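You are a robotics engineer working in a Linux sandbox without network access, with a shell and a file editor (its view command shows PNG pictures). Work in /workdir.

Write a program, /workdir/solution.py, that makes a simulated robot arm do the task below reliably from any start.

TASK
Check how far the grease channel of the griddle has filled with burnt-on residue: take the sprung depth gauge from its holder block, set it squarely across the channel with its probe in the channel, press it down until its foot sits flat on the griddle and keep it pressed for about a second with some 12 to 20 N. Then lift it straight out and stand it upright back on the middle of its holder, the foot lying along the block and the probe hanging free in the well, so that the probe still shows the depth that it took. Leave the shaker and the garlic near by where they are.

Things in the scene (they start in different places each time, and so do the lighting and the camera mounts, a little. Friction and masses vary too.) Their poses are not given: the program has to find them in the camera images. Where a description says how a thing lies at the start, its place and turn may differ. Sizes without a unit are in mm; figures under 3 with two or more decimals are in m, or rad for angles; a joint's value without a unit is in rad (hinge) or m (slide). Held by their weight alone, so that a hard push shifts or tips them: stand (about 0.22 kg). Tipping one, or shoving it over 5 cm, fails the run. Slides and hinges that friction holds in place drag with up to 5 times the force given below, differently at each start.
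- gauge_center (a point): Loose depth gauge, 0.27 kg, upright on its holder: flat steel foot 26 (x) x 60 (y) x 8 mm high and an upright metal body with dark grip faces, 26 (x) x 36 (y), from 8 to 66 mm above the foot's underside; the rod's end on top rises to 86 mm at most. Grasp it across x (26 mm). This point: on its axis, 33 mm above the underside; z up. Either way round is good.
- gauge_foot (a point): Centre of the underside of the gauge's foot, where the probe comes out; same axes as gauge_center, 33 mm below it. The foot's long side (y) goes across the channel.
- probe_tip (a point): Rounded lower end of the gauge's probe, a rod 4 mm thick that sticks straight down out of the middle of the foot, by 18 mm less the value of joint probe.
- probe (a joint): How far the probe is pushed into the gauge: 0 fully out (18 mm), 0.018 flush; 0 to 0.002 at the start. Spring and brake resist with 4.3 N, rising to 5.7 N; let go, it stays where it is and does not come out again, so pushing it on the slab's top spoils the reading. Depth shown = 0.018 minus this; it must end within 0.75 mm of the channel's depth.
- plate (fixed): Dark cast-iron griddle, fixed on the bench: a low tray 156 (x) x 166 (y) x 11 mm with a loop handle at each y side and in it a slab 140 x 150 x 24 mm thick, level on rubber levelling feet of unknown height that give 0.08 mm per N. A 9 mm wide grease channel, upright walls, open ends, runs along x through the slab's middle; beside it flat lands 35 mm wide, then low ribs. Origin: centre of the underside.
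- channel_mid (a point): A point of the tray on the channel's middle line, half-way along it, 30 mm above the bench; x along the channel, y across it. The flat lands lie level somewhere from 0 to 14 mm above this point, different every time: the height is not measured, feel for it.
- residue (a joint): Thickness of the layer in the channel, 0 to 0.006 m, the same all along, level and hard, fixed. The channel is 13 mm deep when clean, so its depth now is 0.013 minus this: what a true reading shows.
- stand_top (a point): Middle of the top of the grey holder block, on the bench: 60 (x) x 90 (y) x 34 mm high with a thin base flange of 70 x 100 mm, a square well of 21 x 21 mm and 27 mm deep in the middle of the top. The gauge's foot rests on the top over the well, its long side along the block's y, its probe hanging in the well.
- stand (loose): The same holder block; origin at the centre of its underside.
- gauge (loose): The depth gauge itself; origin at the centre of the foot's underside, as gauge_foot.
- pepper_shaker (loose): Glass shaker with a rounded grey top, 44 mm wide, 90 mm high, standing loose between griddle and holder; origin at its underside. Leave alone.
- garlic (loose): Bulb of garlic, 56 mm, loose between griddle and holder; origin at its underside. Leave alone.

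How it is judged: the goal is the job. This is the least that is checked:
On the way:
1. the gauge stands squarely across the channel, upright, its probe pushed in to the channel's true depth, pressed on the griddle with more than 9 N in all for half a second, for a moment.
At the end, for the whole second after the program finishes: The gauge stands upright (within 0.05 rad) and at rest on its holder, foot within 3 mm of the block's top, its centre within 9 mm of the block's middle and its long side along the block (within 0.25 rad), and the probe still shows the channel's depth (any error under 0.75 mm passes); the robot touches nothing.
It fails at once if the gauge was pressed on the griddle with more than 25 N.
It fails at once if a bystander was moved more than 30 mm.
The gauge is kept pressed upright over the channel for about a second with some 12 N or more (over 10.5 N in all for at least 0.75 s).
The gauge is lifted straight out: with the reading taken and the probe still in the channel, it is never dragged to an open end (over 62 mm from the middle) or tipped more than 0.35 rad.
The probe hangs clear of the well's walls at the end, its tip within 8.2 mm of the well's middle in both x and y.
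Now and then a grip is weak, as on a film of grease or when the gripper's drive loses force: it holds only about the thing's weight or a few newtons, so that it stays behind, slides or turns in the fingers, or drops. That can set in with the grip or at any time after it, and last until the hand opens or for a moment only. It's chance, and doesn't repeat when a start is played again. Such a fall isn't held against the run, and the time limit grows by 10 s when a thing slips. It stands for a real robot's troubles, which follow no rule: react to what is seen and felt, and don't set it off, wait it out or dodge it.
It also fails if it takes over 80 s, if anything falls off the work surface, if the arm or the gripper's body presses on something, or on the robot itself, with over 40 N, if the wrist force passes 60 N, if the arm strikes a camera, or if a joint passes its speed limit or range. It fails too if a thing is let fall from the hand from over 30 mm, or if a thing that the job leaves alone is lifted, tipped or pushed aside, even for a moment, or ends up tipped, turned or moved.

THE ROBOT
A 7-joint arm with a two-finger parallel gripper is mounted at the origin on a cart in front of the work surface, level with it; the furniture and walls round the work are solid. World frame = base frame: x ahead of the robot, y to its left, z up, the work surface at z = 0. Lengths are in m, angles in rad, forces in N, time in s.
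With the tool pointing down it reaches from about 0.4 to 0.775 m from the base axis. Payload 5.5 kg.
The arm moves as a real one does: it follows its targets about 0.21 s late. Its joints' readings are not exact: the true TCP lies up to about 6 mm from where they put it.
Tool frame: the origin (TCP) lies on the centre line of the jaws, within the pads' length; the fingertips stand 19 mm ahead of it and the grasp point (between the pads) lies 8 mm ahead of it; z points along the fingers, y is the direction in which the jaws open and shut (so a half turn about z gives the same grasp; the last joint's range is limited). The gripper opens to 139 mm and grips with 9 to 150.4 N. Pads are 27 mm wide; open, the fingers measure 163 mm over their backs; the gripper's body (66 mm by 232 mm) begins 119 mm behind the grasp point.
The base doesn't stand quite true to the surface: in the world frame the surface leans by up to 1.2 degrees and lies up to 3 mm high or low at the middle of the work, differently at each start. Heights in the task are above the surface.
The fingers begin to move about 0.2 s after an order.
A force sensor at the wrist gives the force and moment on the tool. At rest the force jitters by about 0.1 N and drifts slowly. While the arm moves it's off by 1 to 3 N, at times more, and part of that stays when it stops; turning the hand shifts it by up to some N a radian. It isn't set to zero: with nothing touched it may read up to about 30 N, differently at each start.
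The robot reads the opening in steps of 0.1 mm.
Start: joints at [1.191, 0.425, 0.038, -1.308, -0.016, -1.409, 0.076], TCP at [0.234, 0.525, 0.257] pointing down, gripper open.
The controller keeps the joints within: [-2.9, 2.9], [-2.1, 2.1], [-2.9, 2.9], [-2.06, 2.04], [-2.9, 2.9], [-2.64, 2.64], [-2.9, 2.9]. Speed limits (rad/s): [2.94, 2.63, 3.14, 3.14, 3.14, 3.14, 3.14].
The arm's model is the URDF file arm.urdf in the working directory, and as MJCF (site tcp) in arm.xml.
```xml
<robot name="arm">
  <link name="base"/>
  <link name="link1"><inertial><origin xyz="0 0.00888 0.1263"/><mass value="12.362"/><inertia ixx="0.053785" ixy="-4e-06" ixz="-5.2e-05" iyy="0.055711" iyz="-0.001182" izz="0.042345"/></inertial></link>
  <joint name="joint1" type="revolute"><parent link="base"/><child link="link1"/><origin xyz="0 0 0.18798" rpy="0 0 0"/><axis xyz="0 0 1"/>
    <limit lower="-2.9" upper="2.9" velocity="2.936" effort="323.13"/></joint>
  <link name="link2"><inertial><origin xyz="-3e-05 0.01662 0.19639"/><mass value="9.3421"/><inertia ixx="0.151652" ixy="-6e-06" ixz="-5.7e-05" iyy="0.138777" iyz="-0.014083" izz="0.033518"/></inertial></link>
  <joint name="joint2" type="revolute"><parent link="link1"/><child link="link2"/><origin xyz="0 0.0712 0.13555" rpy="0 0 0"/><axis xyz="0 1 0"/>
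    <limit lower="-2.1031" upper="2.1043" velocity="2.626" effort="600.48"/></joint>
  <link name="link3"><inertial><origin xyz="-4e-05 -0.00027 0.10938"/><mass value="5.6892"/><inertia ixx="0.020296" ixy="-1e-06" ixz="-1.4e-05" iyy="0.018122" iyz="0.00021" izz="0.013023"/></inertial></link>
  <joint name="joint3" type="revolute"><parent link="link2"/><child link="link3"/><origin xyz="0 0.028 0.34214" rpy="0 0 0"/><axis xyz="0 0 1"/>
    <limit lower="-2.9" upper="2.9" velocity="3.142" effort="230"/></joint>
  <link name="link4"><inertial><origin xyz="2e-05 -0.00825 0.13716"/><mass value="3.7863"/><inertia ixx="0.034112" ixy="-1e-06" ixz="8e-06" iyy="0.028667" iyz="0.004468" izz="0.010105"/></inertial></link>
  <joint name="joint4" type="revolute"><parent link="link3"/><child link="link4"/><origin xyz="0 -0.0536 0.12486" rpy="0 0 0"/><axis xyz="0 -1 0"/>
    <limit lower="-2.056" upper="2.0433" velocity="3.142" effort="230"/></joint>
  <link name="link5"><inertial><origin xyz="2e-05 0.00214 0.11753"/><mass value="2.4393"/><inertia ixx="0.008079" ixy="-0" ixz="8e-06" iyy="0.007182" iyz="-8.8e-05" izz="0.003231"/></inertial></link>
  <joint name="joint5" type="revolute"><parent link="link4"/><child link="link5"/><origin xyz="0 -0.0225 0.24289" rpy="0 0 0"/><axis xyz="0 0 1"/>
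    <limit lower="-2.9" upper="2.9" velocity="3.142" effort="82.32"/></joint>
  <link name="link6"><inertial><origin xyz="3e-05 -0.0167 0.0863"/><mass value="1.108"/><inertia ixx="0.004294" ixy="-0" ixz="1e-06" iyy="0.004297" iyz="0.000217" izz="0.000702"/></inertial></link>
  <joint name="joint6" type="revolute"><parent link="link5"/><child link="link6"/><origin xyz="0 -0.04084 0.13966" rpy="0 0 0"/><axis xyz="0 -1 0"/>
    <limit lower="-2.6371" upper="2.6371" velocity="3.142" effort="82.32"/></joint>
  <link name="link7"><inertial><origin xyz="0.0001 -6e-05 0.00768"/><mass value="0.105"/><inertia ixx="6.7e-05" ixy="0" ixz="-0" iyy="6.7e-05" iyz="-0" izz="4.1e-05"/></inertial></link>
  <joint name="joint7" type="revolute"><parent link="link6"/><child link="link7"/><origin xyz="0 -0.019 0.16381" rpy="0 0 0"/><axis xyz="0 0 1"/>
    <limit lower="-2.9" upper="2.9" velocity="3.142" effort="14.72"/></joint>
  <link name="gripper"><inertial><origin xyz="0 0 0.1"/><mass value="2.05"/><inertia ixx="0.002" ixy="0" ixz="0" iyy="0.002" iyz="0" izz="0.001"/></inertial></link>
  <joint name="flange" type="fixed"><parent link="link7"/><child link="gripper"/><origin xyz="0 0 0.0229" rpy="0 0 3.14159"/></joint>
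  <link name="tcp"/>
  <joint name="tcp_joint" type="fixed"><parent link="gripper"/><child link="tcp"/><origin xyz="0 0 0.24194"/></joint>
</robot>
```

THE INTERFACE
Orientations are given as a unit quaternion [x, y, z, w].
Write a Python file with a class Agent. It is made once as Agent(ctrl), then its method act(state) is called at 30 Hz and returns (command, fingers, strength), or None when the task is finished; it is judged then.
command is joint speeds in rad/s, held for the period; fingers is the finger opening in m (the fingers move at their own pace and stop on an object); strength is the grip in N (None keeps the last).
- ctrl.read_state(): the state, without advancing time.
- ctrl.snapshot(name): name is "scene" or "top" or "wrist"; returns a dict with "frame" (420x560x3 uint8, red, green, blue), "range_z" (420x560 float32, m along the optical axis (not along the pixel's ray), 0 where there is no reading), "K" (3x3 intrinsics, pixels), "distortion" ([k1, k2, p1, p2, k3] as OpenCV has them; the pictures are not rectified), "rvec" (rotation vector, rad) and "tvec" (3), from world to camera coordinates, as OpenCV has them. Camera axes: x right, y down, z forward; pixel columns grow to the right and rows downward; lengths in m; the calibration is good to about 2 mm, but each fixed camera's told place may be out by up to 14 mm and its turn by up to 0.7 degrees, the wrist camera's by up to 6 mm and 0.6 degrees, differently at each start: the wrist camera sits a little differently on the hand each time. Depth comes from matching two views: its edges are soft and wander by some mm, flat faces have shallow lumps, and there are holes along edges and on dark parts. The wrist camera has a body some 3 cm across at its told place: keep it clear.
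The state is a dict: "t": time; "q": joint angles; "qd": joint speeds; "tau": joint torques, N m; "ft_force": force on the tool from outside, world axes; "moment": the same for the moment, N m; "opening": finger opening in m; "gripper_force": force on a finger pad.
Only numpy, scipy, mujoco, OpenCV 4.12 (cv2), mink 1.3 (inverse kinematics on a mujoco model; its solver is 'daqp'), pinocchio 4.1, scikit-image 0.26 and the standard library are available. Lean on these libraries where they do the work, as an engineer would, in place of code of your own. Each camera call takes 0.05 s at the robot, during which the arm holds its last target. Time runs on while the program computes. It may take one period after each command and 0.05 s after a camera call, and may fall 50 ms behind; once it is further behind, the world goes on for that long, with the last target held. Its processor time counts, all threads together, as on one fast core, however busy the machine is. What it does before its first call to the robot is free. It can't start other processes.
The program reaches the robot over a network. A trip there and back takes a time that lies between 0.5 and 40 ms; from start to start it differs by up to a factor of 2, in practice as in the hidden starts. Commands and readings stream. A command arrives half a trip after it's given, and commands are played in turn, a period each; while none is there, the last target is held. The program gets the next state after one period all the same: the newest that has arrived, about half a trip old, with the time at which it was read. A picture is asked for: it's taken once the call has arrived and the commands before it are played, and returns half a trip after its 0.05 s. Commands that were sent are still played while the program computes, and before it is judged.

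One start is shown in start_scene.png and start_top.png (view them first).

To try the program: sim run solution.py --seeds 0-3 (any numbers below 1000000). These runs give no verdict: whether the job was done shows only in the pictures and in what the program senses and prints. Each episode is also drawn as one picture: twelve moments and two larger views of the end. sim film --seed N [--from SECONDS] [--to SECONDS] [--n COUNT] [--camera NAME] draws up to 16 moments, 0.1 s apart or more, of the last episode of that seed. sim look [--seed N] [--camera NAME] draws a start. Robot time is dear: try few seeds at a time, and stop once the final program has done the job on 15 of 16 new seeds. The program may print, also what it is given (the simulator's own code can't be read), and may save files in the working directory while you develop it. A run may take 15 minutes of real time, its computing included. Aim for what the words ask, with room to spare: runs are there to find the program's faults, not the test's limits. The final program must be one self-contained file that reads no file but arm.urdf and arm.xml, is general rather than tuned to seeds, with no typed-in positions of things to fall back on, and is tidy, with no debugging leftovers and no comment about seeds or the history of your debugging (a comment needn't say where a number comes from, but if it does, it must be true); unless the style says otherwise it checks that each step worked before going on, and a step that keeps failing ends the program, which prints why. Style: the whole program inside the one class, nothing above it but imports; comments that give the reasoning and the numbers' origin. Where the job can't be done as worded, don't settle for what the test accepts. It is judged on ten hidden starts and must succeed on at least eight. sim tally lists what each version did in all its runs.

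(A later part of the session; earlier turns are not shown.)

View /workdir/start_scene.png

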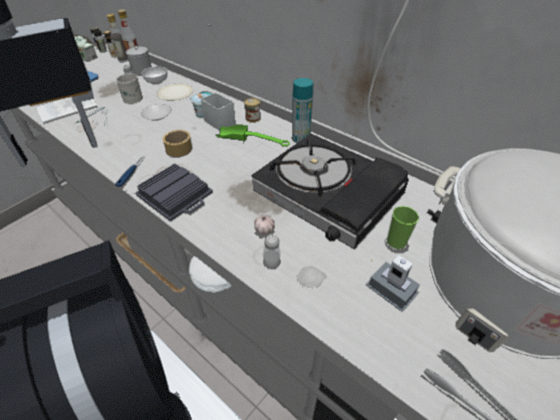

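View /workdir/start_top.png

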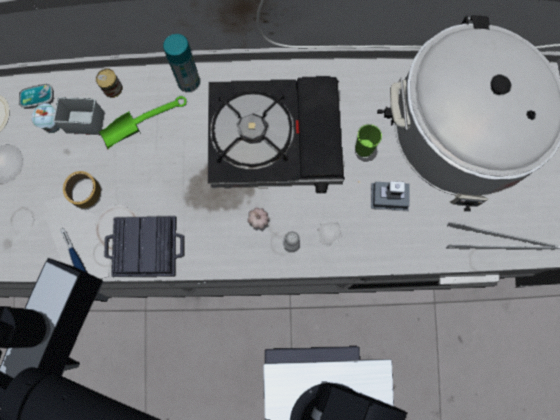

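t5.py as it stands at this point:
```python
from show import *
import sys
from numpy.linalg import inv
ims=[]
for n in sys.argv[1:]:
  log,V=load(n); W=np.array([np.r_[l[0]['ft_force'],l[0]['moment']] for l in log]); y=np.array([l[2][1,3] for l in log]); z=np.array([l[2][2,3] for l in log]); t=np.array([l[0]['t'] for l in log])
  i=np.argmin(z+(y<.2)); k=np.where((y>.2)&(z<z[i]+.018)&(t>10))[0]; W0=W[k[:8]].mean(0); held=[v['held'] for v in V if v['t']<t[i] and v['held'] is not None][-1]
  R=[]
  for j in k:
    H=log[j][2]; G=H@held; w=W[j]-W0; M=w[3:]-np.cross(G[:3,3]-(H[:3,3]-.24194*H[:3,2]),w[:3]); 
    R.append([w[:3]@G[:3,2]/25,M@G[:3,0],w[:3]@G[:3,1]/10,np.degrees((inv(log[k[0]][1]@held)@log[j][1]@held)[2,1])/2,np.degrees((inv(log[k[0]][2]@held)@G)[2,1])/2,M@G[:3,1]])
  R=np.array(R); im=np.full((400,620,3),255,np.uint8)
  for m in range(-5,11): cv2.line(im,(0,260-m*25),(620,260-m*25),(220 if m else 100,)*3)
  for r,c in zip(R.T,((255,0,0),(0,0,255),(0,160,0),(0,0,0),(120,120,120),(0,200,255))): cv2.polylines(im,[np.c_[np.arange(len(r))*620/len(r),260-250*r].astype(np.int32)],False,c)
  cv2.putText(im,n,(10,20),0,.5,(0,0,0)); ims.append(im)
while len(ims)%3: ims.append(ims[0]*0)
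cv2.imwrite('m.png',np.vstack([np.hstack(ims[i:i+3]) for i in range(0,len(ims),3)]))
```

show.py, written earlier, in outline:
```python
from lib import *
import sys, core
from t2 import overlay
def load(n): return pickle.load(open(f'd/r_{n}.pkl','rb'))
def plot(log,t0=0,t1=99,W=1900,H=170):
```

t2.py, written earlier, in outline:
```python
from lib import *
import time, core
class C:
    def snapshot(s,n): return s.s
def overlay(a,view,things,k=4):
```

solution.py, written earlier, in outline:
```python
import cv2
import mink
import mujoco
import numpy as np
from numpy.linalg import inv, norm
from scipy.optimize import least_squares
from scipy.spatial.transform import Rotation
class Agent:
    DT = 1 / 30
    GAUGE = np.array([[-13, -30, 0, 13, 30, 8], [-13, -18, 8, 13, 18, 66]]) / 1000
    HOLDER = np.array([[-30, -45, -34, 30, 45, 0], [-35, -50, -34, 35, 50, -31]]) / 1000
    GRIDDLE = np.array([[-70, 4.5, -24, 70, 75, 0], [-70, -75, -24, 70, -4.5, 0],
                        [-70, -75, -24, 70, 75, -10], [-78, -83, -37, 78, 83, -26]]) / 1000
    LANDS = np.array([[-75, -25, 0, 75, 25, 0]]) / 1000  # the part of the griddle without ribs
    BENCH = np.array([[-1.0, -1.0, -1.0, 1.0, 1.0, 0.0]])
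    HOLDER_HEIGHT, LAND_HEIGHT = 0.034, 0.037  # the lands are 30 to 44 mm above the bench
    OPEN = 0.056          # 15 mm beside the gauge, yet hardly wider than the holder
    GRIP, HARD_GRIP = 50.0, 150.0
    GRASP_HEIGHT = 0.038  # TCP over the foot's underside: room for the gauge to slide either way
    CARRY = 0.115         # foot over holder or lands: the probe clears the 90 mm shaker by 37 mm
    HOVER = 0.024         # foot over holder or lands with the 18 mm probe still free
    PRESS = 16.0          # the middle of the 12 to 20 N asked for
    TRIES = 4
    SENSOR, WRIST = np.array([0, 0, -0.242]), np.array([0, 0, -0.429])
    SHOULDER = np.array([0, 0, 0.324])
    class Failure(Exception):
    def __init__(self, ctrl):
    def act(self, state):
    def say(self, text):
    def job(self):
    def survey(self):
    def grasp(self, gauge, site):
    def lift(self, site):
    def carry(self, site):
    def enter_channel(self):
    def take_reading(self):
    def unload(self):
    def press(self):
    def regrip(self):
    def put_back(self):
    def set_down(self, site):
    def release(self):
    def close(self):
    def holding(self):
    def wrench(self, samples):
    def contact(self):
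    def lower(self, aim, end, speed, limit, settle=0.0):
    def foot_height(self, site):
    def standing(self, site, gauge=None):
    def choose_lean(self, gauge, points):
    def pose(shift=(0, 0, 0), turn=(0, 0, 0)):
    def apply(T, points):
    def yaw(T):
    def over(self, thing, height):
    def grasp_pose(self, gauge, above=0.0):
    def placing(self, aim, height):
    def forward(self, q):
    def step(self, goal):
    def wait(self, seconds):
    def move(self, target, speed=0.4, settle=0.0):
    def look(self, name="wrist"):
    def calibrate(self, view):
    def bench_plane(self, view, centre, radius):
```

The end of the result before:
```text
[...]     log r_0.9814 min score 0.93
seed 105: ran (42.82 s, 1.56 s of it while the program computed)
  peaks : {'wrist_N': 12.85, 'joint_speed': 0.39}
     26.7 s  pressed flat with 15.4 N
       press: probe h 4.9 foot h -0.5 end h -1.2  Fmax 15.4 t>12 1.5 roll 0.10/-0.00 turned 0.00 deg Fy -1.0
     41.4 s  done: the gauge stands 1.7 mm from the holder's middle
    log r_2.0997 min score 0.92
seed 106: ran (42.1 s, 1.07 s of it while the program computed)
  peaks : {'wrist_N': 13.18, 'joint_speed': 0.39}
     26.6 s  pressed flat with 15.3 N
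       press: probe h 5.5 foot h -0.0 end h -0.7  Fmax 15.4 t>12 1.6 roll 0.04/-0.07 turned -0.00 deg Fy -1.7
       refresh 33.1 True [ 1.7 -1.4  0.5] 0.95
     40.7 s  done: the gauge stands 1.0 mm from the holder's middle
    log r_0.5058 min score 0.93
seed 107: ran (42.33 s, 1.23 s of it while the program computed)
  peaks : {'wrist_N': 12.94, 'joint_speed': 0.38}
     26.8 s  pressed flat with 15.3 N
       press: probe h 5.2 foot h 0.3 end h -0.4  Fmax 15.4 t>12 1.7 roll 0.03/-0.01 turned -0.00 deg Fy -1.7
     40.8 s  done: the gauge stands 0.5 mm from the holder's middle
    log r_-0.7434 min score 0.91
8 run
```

```bash
cd /workdir; cat > inj.py <<'E'

_Logged = Agent
class Agent(_Logged):
    MODE='@@'
    _weak=None; _at=None; _done=False
    def _arm(s,delay,ticks):
        if not s._done: s._done=True; s._at=s.state['t']+delay; s._ticks=ticks
    def carry(s,site):
        if s.MODE=='A' and site is s.griddle: s._arm(2.0,2)
        if s.MODE=='A2' and site is s.holder: s._arm(2.0,2)
        yield from super().carry(site)
        if s.MODE=='C' and site is s.griddle: s.held=s.held@s.pose(turn=(.035,0,0))
        if s.MODE=='E' and site is s.griddle: site['pose']=site['pose']@s.pose((0,.006,0))
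        if s.MODE=='D' and site is s.holder: s._arm(.3,9999)
        if s.MODE=='G' and site is s.griddle: s._arm(.5,9999)
    def press(s):
        if s.MODE=='B': s._arm(.3,9999)
        return (yield from super().press())
    def lift(s,site):
        if s.MODE=='F' and site is s.griddle: s._arm(1.2,9999)
        yield from super().lift(site)
    def act(s,st):
        r=super().act(st)
        if r is not None and s._at is not None and st['t']>s._at and s._ticks>0:
            if s._weak is None: s._weak=1; print('   INJECT %.1f'%st['t'])
            s._ticks-=1
            if r[1]>.027: s._ticks=0; print('   INJECT over %.1f'%st['t'])
            else: r=(r[0],.02598 if s._ticks>50 else .027,r[2])
        return r
E
cat > gi.sh <<'E'
echo "=== $1"; cat solution.py wrap.py inj.py | sed "s/@@/$1/" > dev_$1.py; sim run dev_$1.py --seeds $2 | grep -v -e 'printed:' | sed 's/(forces smoothed.*limit)//'; rm dev_$1.py
E
bash gi.sh A 100; bash gi.sh B 101; bash gi.sh C 102; bash gi.sh E 103
```

```text
=== A
seed 100: ran (44.28 s, 1.38 s of it while the program computed)
  peaks : {'wrist_N': 13.63, 'joint_speed': 0.31}
       INJECT 12.6
       gf low at 12.79 0.9783058427274227
       gf back at 12.89 150.0001072883606
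     13.8 s  the gauge slipped by 22.0 mm and -2.5 degrees
     20.9 s  the gauge slipped by 0.7 mm and 2.0 degrees
     28.9 s  pressed flat with 16.0 N
       press: probe h 7.3 foot h -0.5 end h -0.6  Fmax 16.1 t>12 1.3 roll -0.04/-0.03 turned 0.00 deg Fy -1.1
     34.2 s  the gauge slipped by 0.6 mm and -1.4 degrees
     42.8 s  done: the gauge stands 0.9 mm from the holder's middle
    log r_5.9914 min score 0.93
seed 100 drawn, picture: /workdir/pics/film_28_100.png
1 run
=== B
seed 101: ran (42.28 s, 0.6 s of it while the program computed)
  peaks : {'wrist_N': 12.71, 'joint_speed': 0.37}
       INJECT 19.5
       gf low at 19.82 16.414158940315247
     26.8 s  pressed flat with 15.3 N
       press: probe h 9.2 foot h -0.8 end h -1.4  Fmax 15.4 t>12 1.7 roll -0.03/-0.11 turned -0.00 deg Fy -1.2
       gf back at 39.16 9.192992001771927
       INJECT over 39.2
     40.9 s  done: the gauge stands 1.2 mm from the holder's middle
    log r_5.4151 min score 0.93
seed 101 drawn, picture: /workdir/pics/film_29_101.png
1 run
=== C
seed 102: ran (43.0 s, 0.67 s of it while the program computed)
  peaks : {'wrist_N': 12.46, 'joint_speed': 0.3}
     27.2 s  pressed flat with 15.5 N
       press: probe h 7.0 foot h 0.5 end h 0.0  Fmax 15.6 t>12 1.7 roll 0.02/0.12 turned 0.00 deg Fy -1.2
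     41.6 s  done: the gauge stands 1.6 mm from the holder's middle
    log r_5.0846 min score 0.96
seed 102 drawn, picture: /workdir/pics/film_30_102.png
1 run
=== E
seed 103: ran (46.17 s, 0.99 s of it while the program computed)
  peaks : {'wrist_N': 13.63, 'joint_speed': 0.37}
     17.2 s  the probe touched beside the channel
       refresh 18.0 True [-0.  -6.1 -0. ] 0.97
     30.1 s  pressed flat with 15.4 N
       press: probe h 4.0 foot h -0.4 end h -1.0  Fmax 15.4 t>12 1.6 roll -0.09/-0.04 turned -0.00 deg Fy -0.9
     44.8 s  done: the gauge stands 1.1 mm from the holder's middle
    log r_1.2389 min score 0.93
seed 103 drawn, picture: /workdir/pics/film_31_103.png
1 run
```

```bash
cd /workdir; python t5.py 5.0846 5.9914 5.4151; cp m.png m1.png; python - <<'E'
from show import *
from numpy.linalg import inv
for n in ('5.0846','5.9914'):
  log,V=load(n); ref=None; print(n)
  for w in V:
    f=[f for f in w['fits'] if len(f[1])==2 and f[1][0,0]==-.013]
    if w['held'] is None or not f: continue
    o=inv(w['hand'])@f[-1][0]
    if ref is None: ref=o
    d=inv(ref)@o; print('  %.1f'%w['t'],(d[:3,3]*1e3).round(1),np.degrees(d[2,1]).round(2),[round(x[2],2) for x in f])
log,V=load('5.9914'); cv2.imwrite('m.png',np.vstack([cv2.imread('m1.png')[:,:1860],views(V,8,45)[:,:1860]]))
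E
```

View /workdir/m.png

```text
5.0846
  8.6 [0. 0. 0.] 0.0 [np.float64(0.93), np.float64(0.96)]
  9.2 [ 0.   0.2 -0.1] 0.16 [np.float64(0.93), np.float64(0.96)]
  10.6 [ 0.   0.1 -0.1] 0.03 [np.float64(0.93), np.float64(0.96)]
  14.0 [-0.  -0.2  0. ] -0.22 [np.float64(0.93), np.float64(0.96)]
  15.5 [-0.  -0.2 -0. ] -0.18 [np.float64(0.94), np.float64(0.97)]
  21.5 [ 0.   0.2 -0.2] 0.32 [np.float64(0.94), np.float64(0.96)]
  27.2 [-0.  -0.  -0.1] 0.07 [np.float64(0.94), np.float64(0.97)]
  27.9 [ 0.  -0.3 -0. ] -0.33 [np.float64(0.93), np.float64(0.96)]
  29.2 [-0.   0.2 -0.1] -0.04 [np.float64(0.94), np.float64(0.96)]
  32.7 [ 0.  -0.1  0.1] -0.12 [np.float64(0.92), np.float64(0.96)]
  34.1 [-0.   0.1 -0.1] 0.23 [np.float64(0.93), np.float64(0.97)]
  39.8 [ 0.  0. -0.] 0.12 [np.float64(0.94), np.float64(0.97)]
5.9914
  8.6 [ 0. -0.  0.] 0.0 [np.float64(0.92), np.float64(0.93)]
  9.2 [ 0.  -0.1  0. ] -0.13 [np.float64(0.92), np.float64(0.93)]
  10.5 [-0.  -0.3  0.1] -0.26 [np.float64(0.9), np.float64(0.93)]
  13.8 [ -0.   -0.6 -21.9] -2.52 [np.float64(0.86), np.float64(0.95)]
  15.2 [ -0.   -0.1 -22.1] -1.56 [np.float64(0.93), np.float64(0.95)]
  20.9 [  0.    0.1 -22.2] -0.55 [np.float64(0.93), np.float64(0.94)]
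  21.6 [  0.    0.  -22.2] -0.95 [np.float64(0.93), np.float64(0.95)]
  28.9 [  0.    0.3 -22.2] -0.82 [np.float64(0.93), np.float64(0.95)]
  29.5 [  0.    0.1 -22.2] -0.85 [np.float64(0.93), np.float64(0.95)]
  30.9 [  0.    0.2 -22.2] -0.58 [np.float64(0.92), np.float64(0.94)]
  34.2 [ -0.   -0.3 -22. ] -1.96 [np.float64(0.92), np.float64(0.94)]
  35.6 [ -0.   -0.1 -22.1] -1.55 [np.float64(0.93), np.float64(0.95)]
  41.1 [ -0.    0.2 -22.2] -0.86 [np.float64(0.93), np.float64(0.95)]
```

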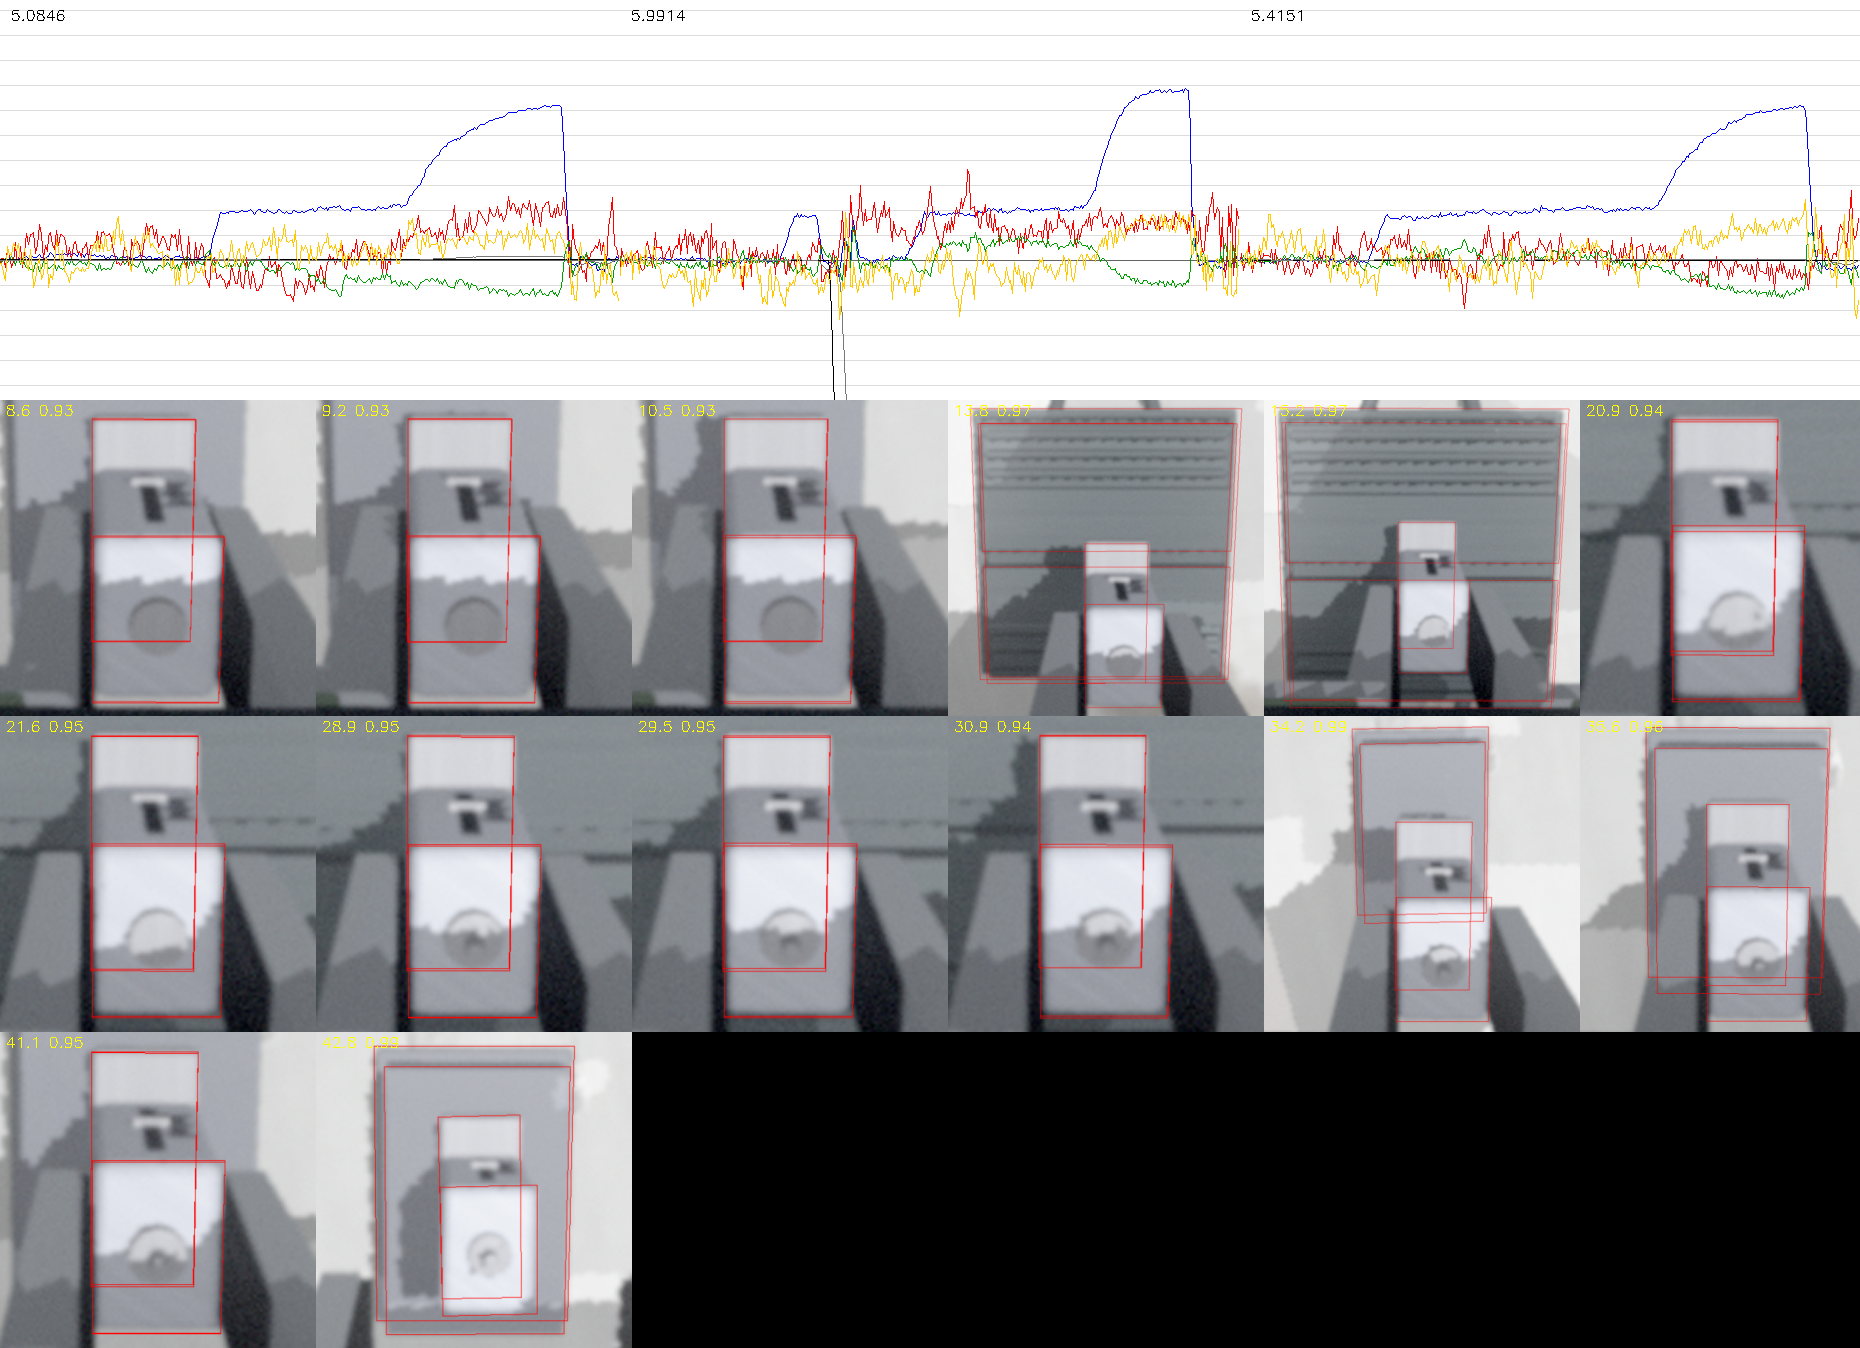

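```bash
cd /workdir; cat > t7.py <<'E'
from show import *
import solution,sys
from t2 import C
from numpy.linalg import inv,norm
for n in sys.argv[1:]:
    log,V=load(n); c=C(); a=solution.Agent(c); print(n)
    a.mount=inv(V[1]['hand'])@cam(V[1]['shot']); a.mount_error=-(inv(V[2]['hand'])@V[2]['camera']-a.mount)[1,3]
    G=None
    for w in V:
        f=[f for f in w['fits'] if len(f[1])==4]
        if f and w['held'] is not None: G=f[-1][0]
        f=[f for f in w['fits'] if len(f[1])==2 and f[1][0,0]==-.013]
        if w['held'] is None or not f: continue
        if G is None:
            if w['t']<9 or 'ref' not in dir() or refn!=n: ref=inv(w['hand'])@f[-1][0]; held0=w['held']; refn=n
            continue
        if w['hand'][1,3]<.2 or w['hand'][2,3]>.13: continue
        c.s=w['shot']; a.state=w['st']; v=a.look()
        P=a.apply(inv(G),v['points']); k=(abs(P[:,0])>.028)&(abs(P[:,0])<.064)&(abs(P[:,1])>.011)&(abs(P[:,1])<.034)&(abs(P[:,2])<.004); Q=P[k]
        pl=np.linalg.lstsq(np.c_[Q[:,:2],np.ones(len(Q))],Q[:,2],rcond=None)[0]
        b=inv(G)@a.bench_plane(v,G[:2,3],.2)
        g=inv(G)@w['hand']@held0; g2=inv(G)@f[-1][0]
        print('  %.1f'%w['t'],'land pitch %.2f roll %.2f z %.2f'%(np.degrees(pl[1]),np.degrees(pl[0]),pl[2]*1e3),'| bench pitch %.2f z %.2f'%(np.degrees(b[2,1]),b[2,3]*1e3),'| gauge(rigid) pitch %.2f z %.2f  seen %.2f z %.2f'%(np.degrees(g[2,1]),g[2,3]*1e3,np.degrees(g2[2,1]),g2[2,3]*1e3),' Fz %.1f'%w['st']['ft_force'][2])
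E
python t7.py 5.0846 5.4151 0.9814 -0.7434 -0.7338 2.7588
```

```text
5.0846
  15.5 land pitch -0.26 roll 0.01 z 0.22 | bench pitch 0.00 z -39.56 | gauge(rigid) pitch 0.05 z 25.64  seen 0.00 z 25.64  Fz -3.8
  21.5 land pitch -0.33 roll 0.01 z -0.05 | bench pitch -0.01 z -39.80 | gauge(rigid) pitch -1.95 z 7.02  seen -1.50 z 6.86  Fz 0.9
  27.2 land pitch -0.14 roll -0.01 z -0.22 | bench pitch 0.02 z -39.88 | gauge(rigid) pitch -1.92 z 0.03  seen -1.73 z -0.01  Fz 11.3
  27.9 land pitch -0.27 roll -0.04 z -0.05 | bench pitch 0.02 z -39.87 | gauge(rigid) pitch -2.04 z 2.38  seen -2.25 z 2.39  Fz -4.7
  29.2 land pitch -0.18 roll 0.02 z 0.04 | bench pitch 0.02 z -39.74 | gauge(rigid) pitch -1.98 z 29.02  seen -1.89 z 28.94  Fz -4.2
5.4151
  13.8 land pitch -0.13 roll 0.02 z -0.09 | bench pitch 0.00 z -34.28 | gauge(rigid) pitch 0.05 z 25.13  seen -0.84 z 25.35  Fz -5.4
  19.2 land pitch -0.19 roll 0.01 z -0.49 | bench pitch 0.00 z -34.29 | gauge(rigid) pitch 0.05 z 9.17  seen -0.76 z 9.42  Fz -1.0
  26.8 land pitch -0.14 roll 0.01 z -1.44 | bench pitch 0.00 z -34.32 | gauge(rigid) pitch 0.05 z -1.47  seen -0.53 z -1.33  Fz 9.9
  27.4 land pitch -0.13 roll 0.04 z -0.14 | bench pitch 0.01 z -34.32 | gauge(rigid) pitch -0.04 z 1.05  seen -0.93 z 1.24  Fz -5.7
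  28.7 land pitch -0.22 roll 0.03 z -0.10 | bench pitch 0.00 z -34.29 | gauge(rigid) pitch 0.03 z 27.67  seen -1.20 z 27.89  Fz -6.0
0.9814
  15.0 land pitch -0.20 roll 0.00 z -0.01 | bench pitch 0.00 z -35.30 | gauge(rigid) pitch 0.05 z 24.94  seen -0.29 z 24.91  Fz 0.9
  20.4 land pitch -0.05 roll -0.00 z -0.48 | bench pitch -0.01 z -35.30 | gauge(rigid) pitch 0.04 z 8.69  seen -0.37 z 8.60  Fz 5.4
  27.6 land pitch -0.08 roll 0.05 z -1.42 | bench pitch -0.00 z -35.31 | gauge(rigid) pitch 0.05 z -1.17  seen -0.51 z -1.29  Fz 16.4
  28.2 land pitch -0.09 roll 0.02 z -0.11 | bench pitch 0.00 z -35.30 | gauge(rigid) pitch -0.08 z 0.99  seen -0.74 z 0.91  Fz 0.9
  29.6 land pitch -0.19 roll 0.04 z -0.01 | bench pitch 0.00 z -35.27 | gauge(rigid) pitch 0.02 z 27.84  seen -0.36 z 27.73  Fz 0.9
-0.7434
  15.2 land pitch -0.23 roll -0.03 z 0.10 | bench pitch 0.00 z -37.12 | gauge(rigid) pitch 0.02 z 24.29  seen -0.39 z 24.37  Fz -1.6
  21.7 land pitch -0.14 roll 0.00 z -0.14 | bench pitch -0.02 z -36.99 | gauge(rigid) pitch 0.02 z 5.17  seen -0.73 z 5.33  Fz 3.4
  26.8 land pitch -0.13 roll -0.03 z -1.02 | bench pitch -0.02 z -36.97 | gauge(rigid) pitch 0.02 z -0.42  seen -0.96 z -0.22  Fz 13.9
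  27.5 land pitch -0.12 roll 0.00 z 0.20 | bench pitch -0.02 z -36.97 | gauge(rigid) pitch -0.05 z 1.84  seen -0.81 z 1.95  Fz -2.0
  28.8 land pitch -0.25 roll -0.03 z 0.13 | bench pitch -0.01 z -37.12 | gauge(rigid) pitch 0.02 z 28.61  seen -0.40 z 28.67  Fz -1.2
-0.7338
  14.9 land pitch -0.15 roll 0.03 z 0.11 | bench pitch 0.00 z -37.86 | gauge(rigid) pitch 0.11 z 24.92  seen 0.01 z 24.90  Fz 0.1
  20.8 land pitch -0.07 roll 0.05 z -0.36 | bench pitch -0.00 z -37.88 | gauge(rigid) pitch 0.02 z 6.91  seen 0.06 z 6.93  Fz 4.3
  26.4 land pitch 0.07 roll 0.08 z -0.48 | bench pitch 0.00 z -37.95 | gauge(rigid) pitch 0.02 z -0.60  seen -0.43 z -0.48  Fz 15.9
  27.0 land pitch -0.11 roll 0.06 z 0.02 | bench pitch 0.02 z -37.98 | gauge(rigid) pitch -0.05 z 2.55  seen -0.05 z 2.54  Fz 0.1
  28.4 land pitch -0.01 roll 0.03 z 0.05 | bench pitch 0.03 z -37.91 | gauge(rigid) pitch 0.01 z 28.51  seen 0.25 z 28.43  Fz -0.2
2.7588
  15.9 land pitch 0.13 roll 0.08 z 0.09 | bench pitch -0.00 z -41.26 | gauge(rigid) pitch 0.07 z 24.28  seen -0.22 z 24.49  Fz -5.8
  22.1 land pitch -0.06 roll 0.05 z -0.13 | bench pitch 0.00 z -41.23 | gauge(rigid) pitch 0.00 z 6.08  seen -0.12 z 6.26  Fz -1.0
  26.8 land pitch -0.18 roll 0.07 z -0.06 | bench pitch -0.01 z -41.24 | gauge(rigid) pitch 0.00 z 0.09  seen -0.24 z 0.43  Fz 10.1
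  27.4 land pitch -0.08 roll 0.08 z 0.24 | bench pitch -0.00 z -41.25 | gauge(rigid) pitch 0.01 z 2.91  seen -0.34 z 3.19  Fz -5.5
  28.8 land pitch -0.00 roll 0.08 z 0.08 | bench pitch -0.03 z -41.23 | gauge(rigid) pitch 0.01 z 29.11  seen -0.34 z 29.36  Fz -5.8
```

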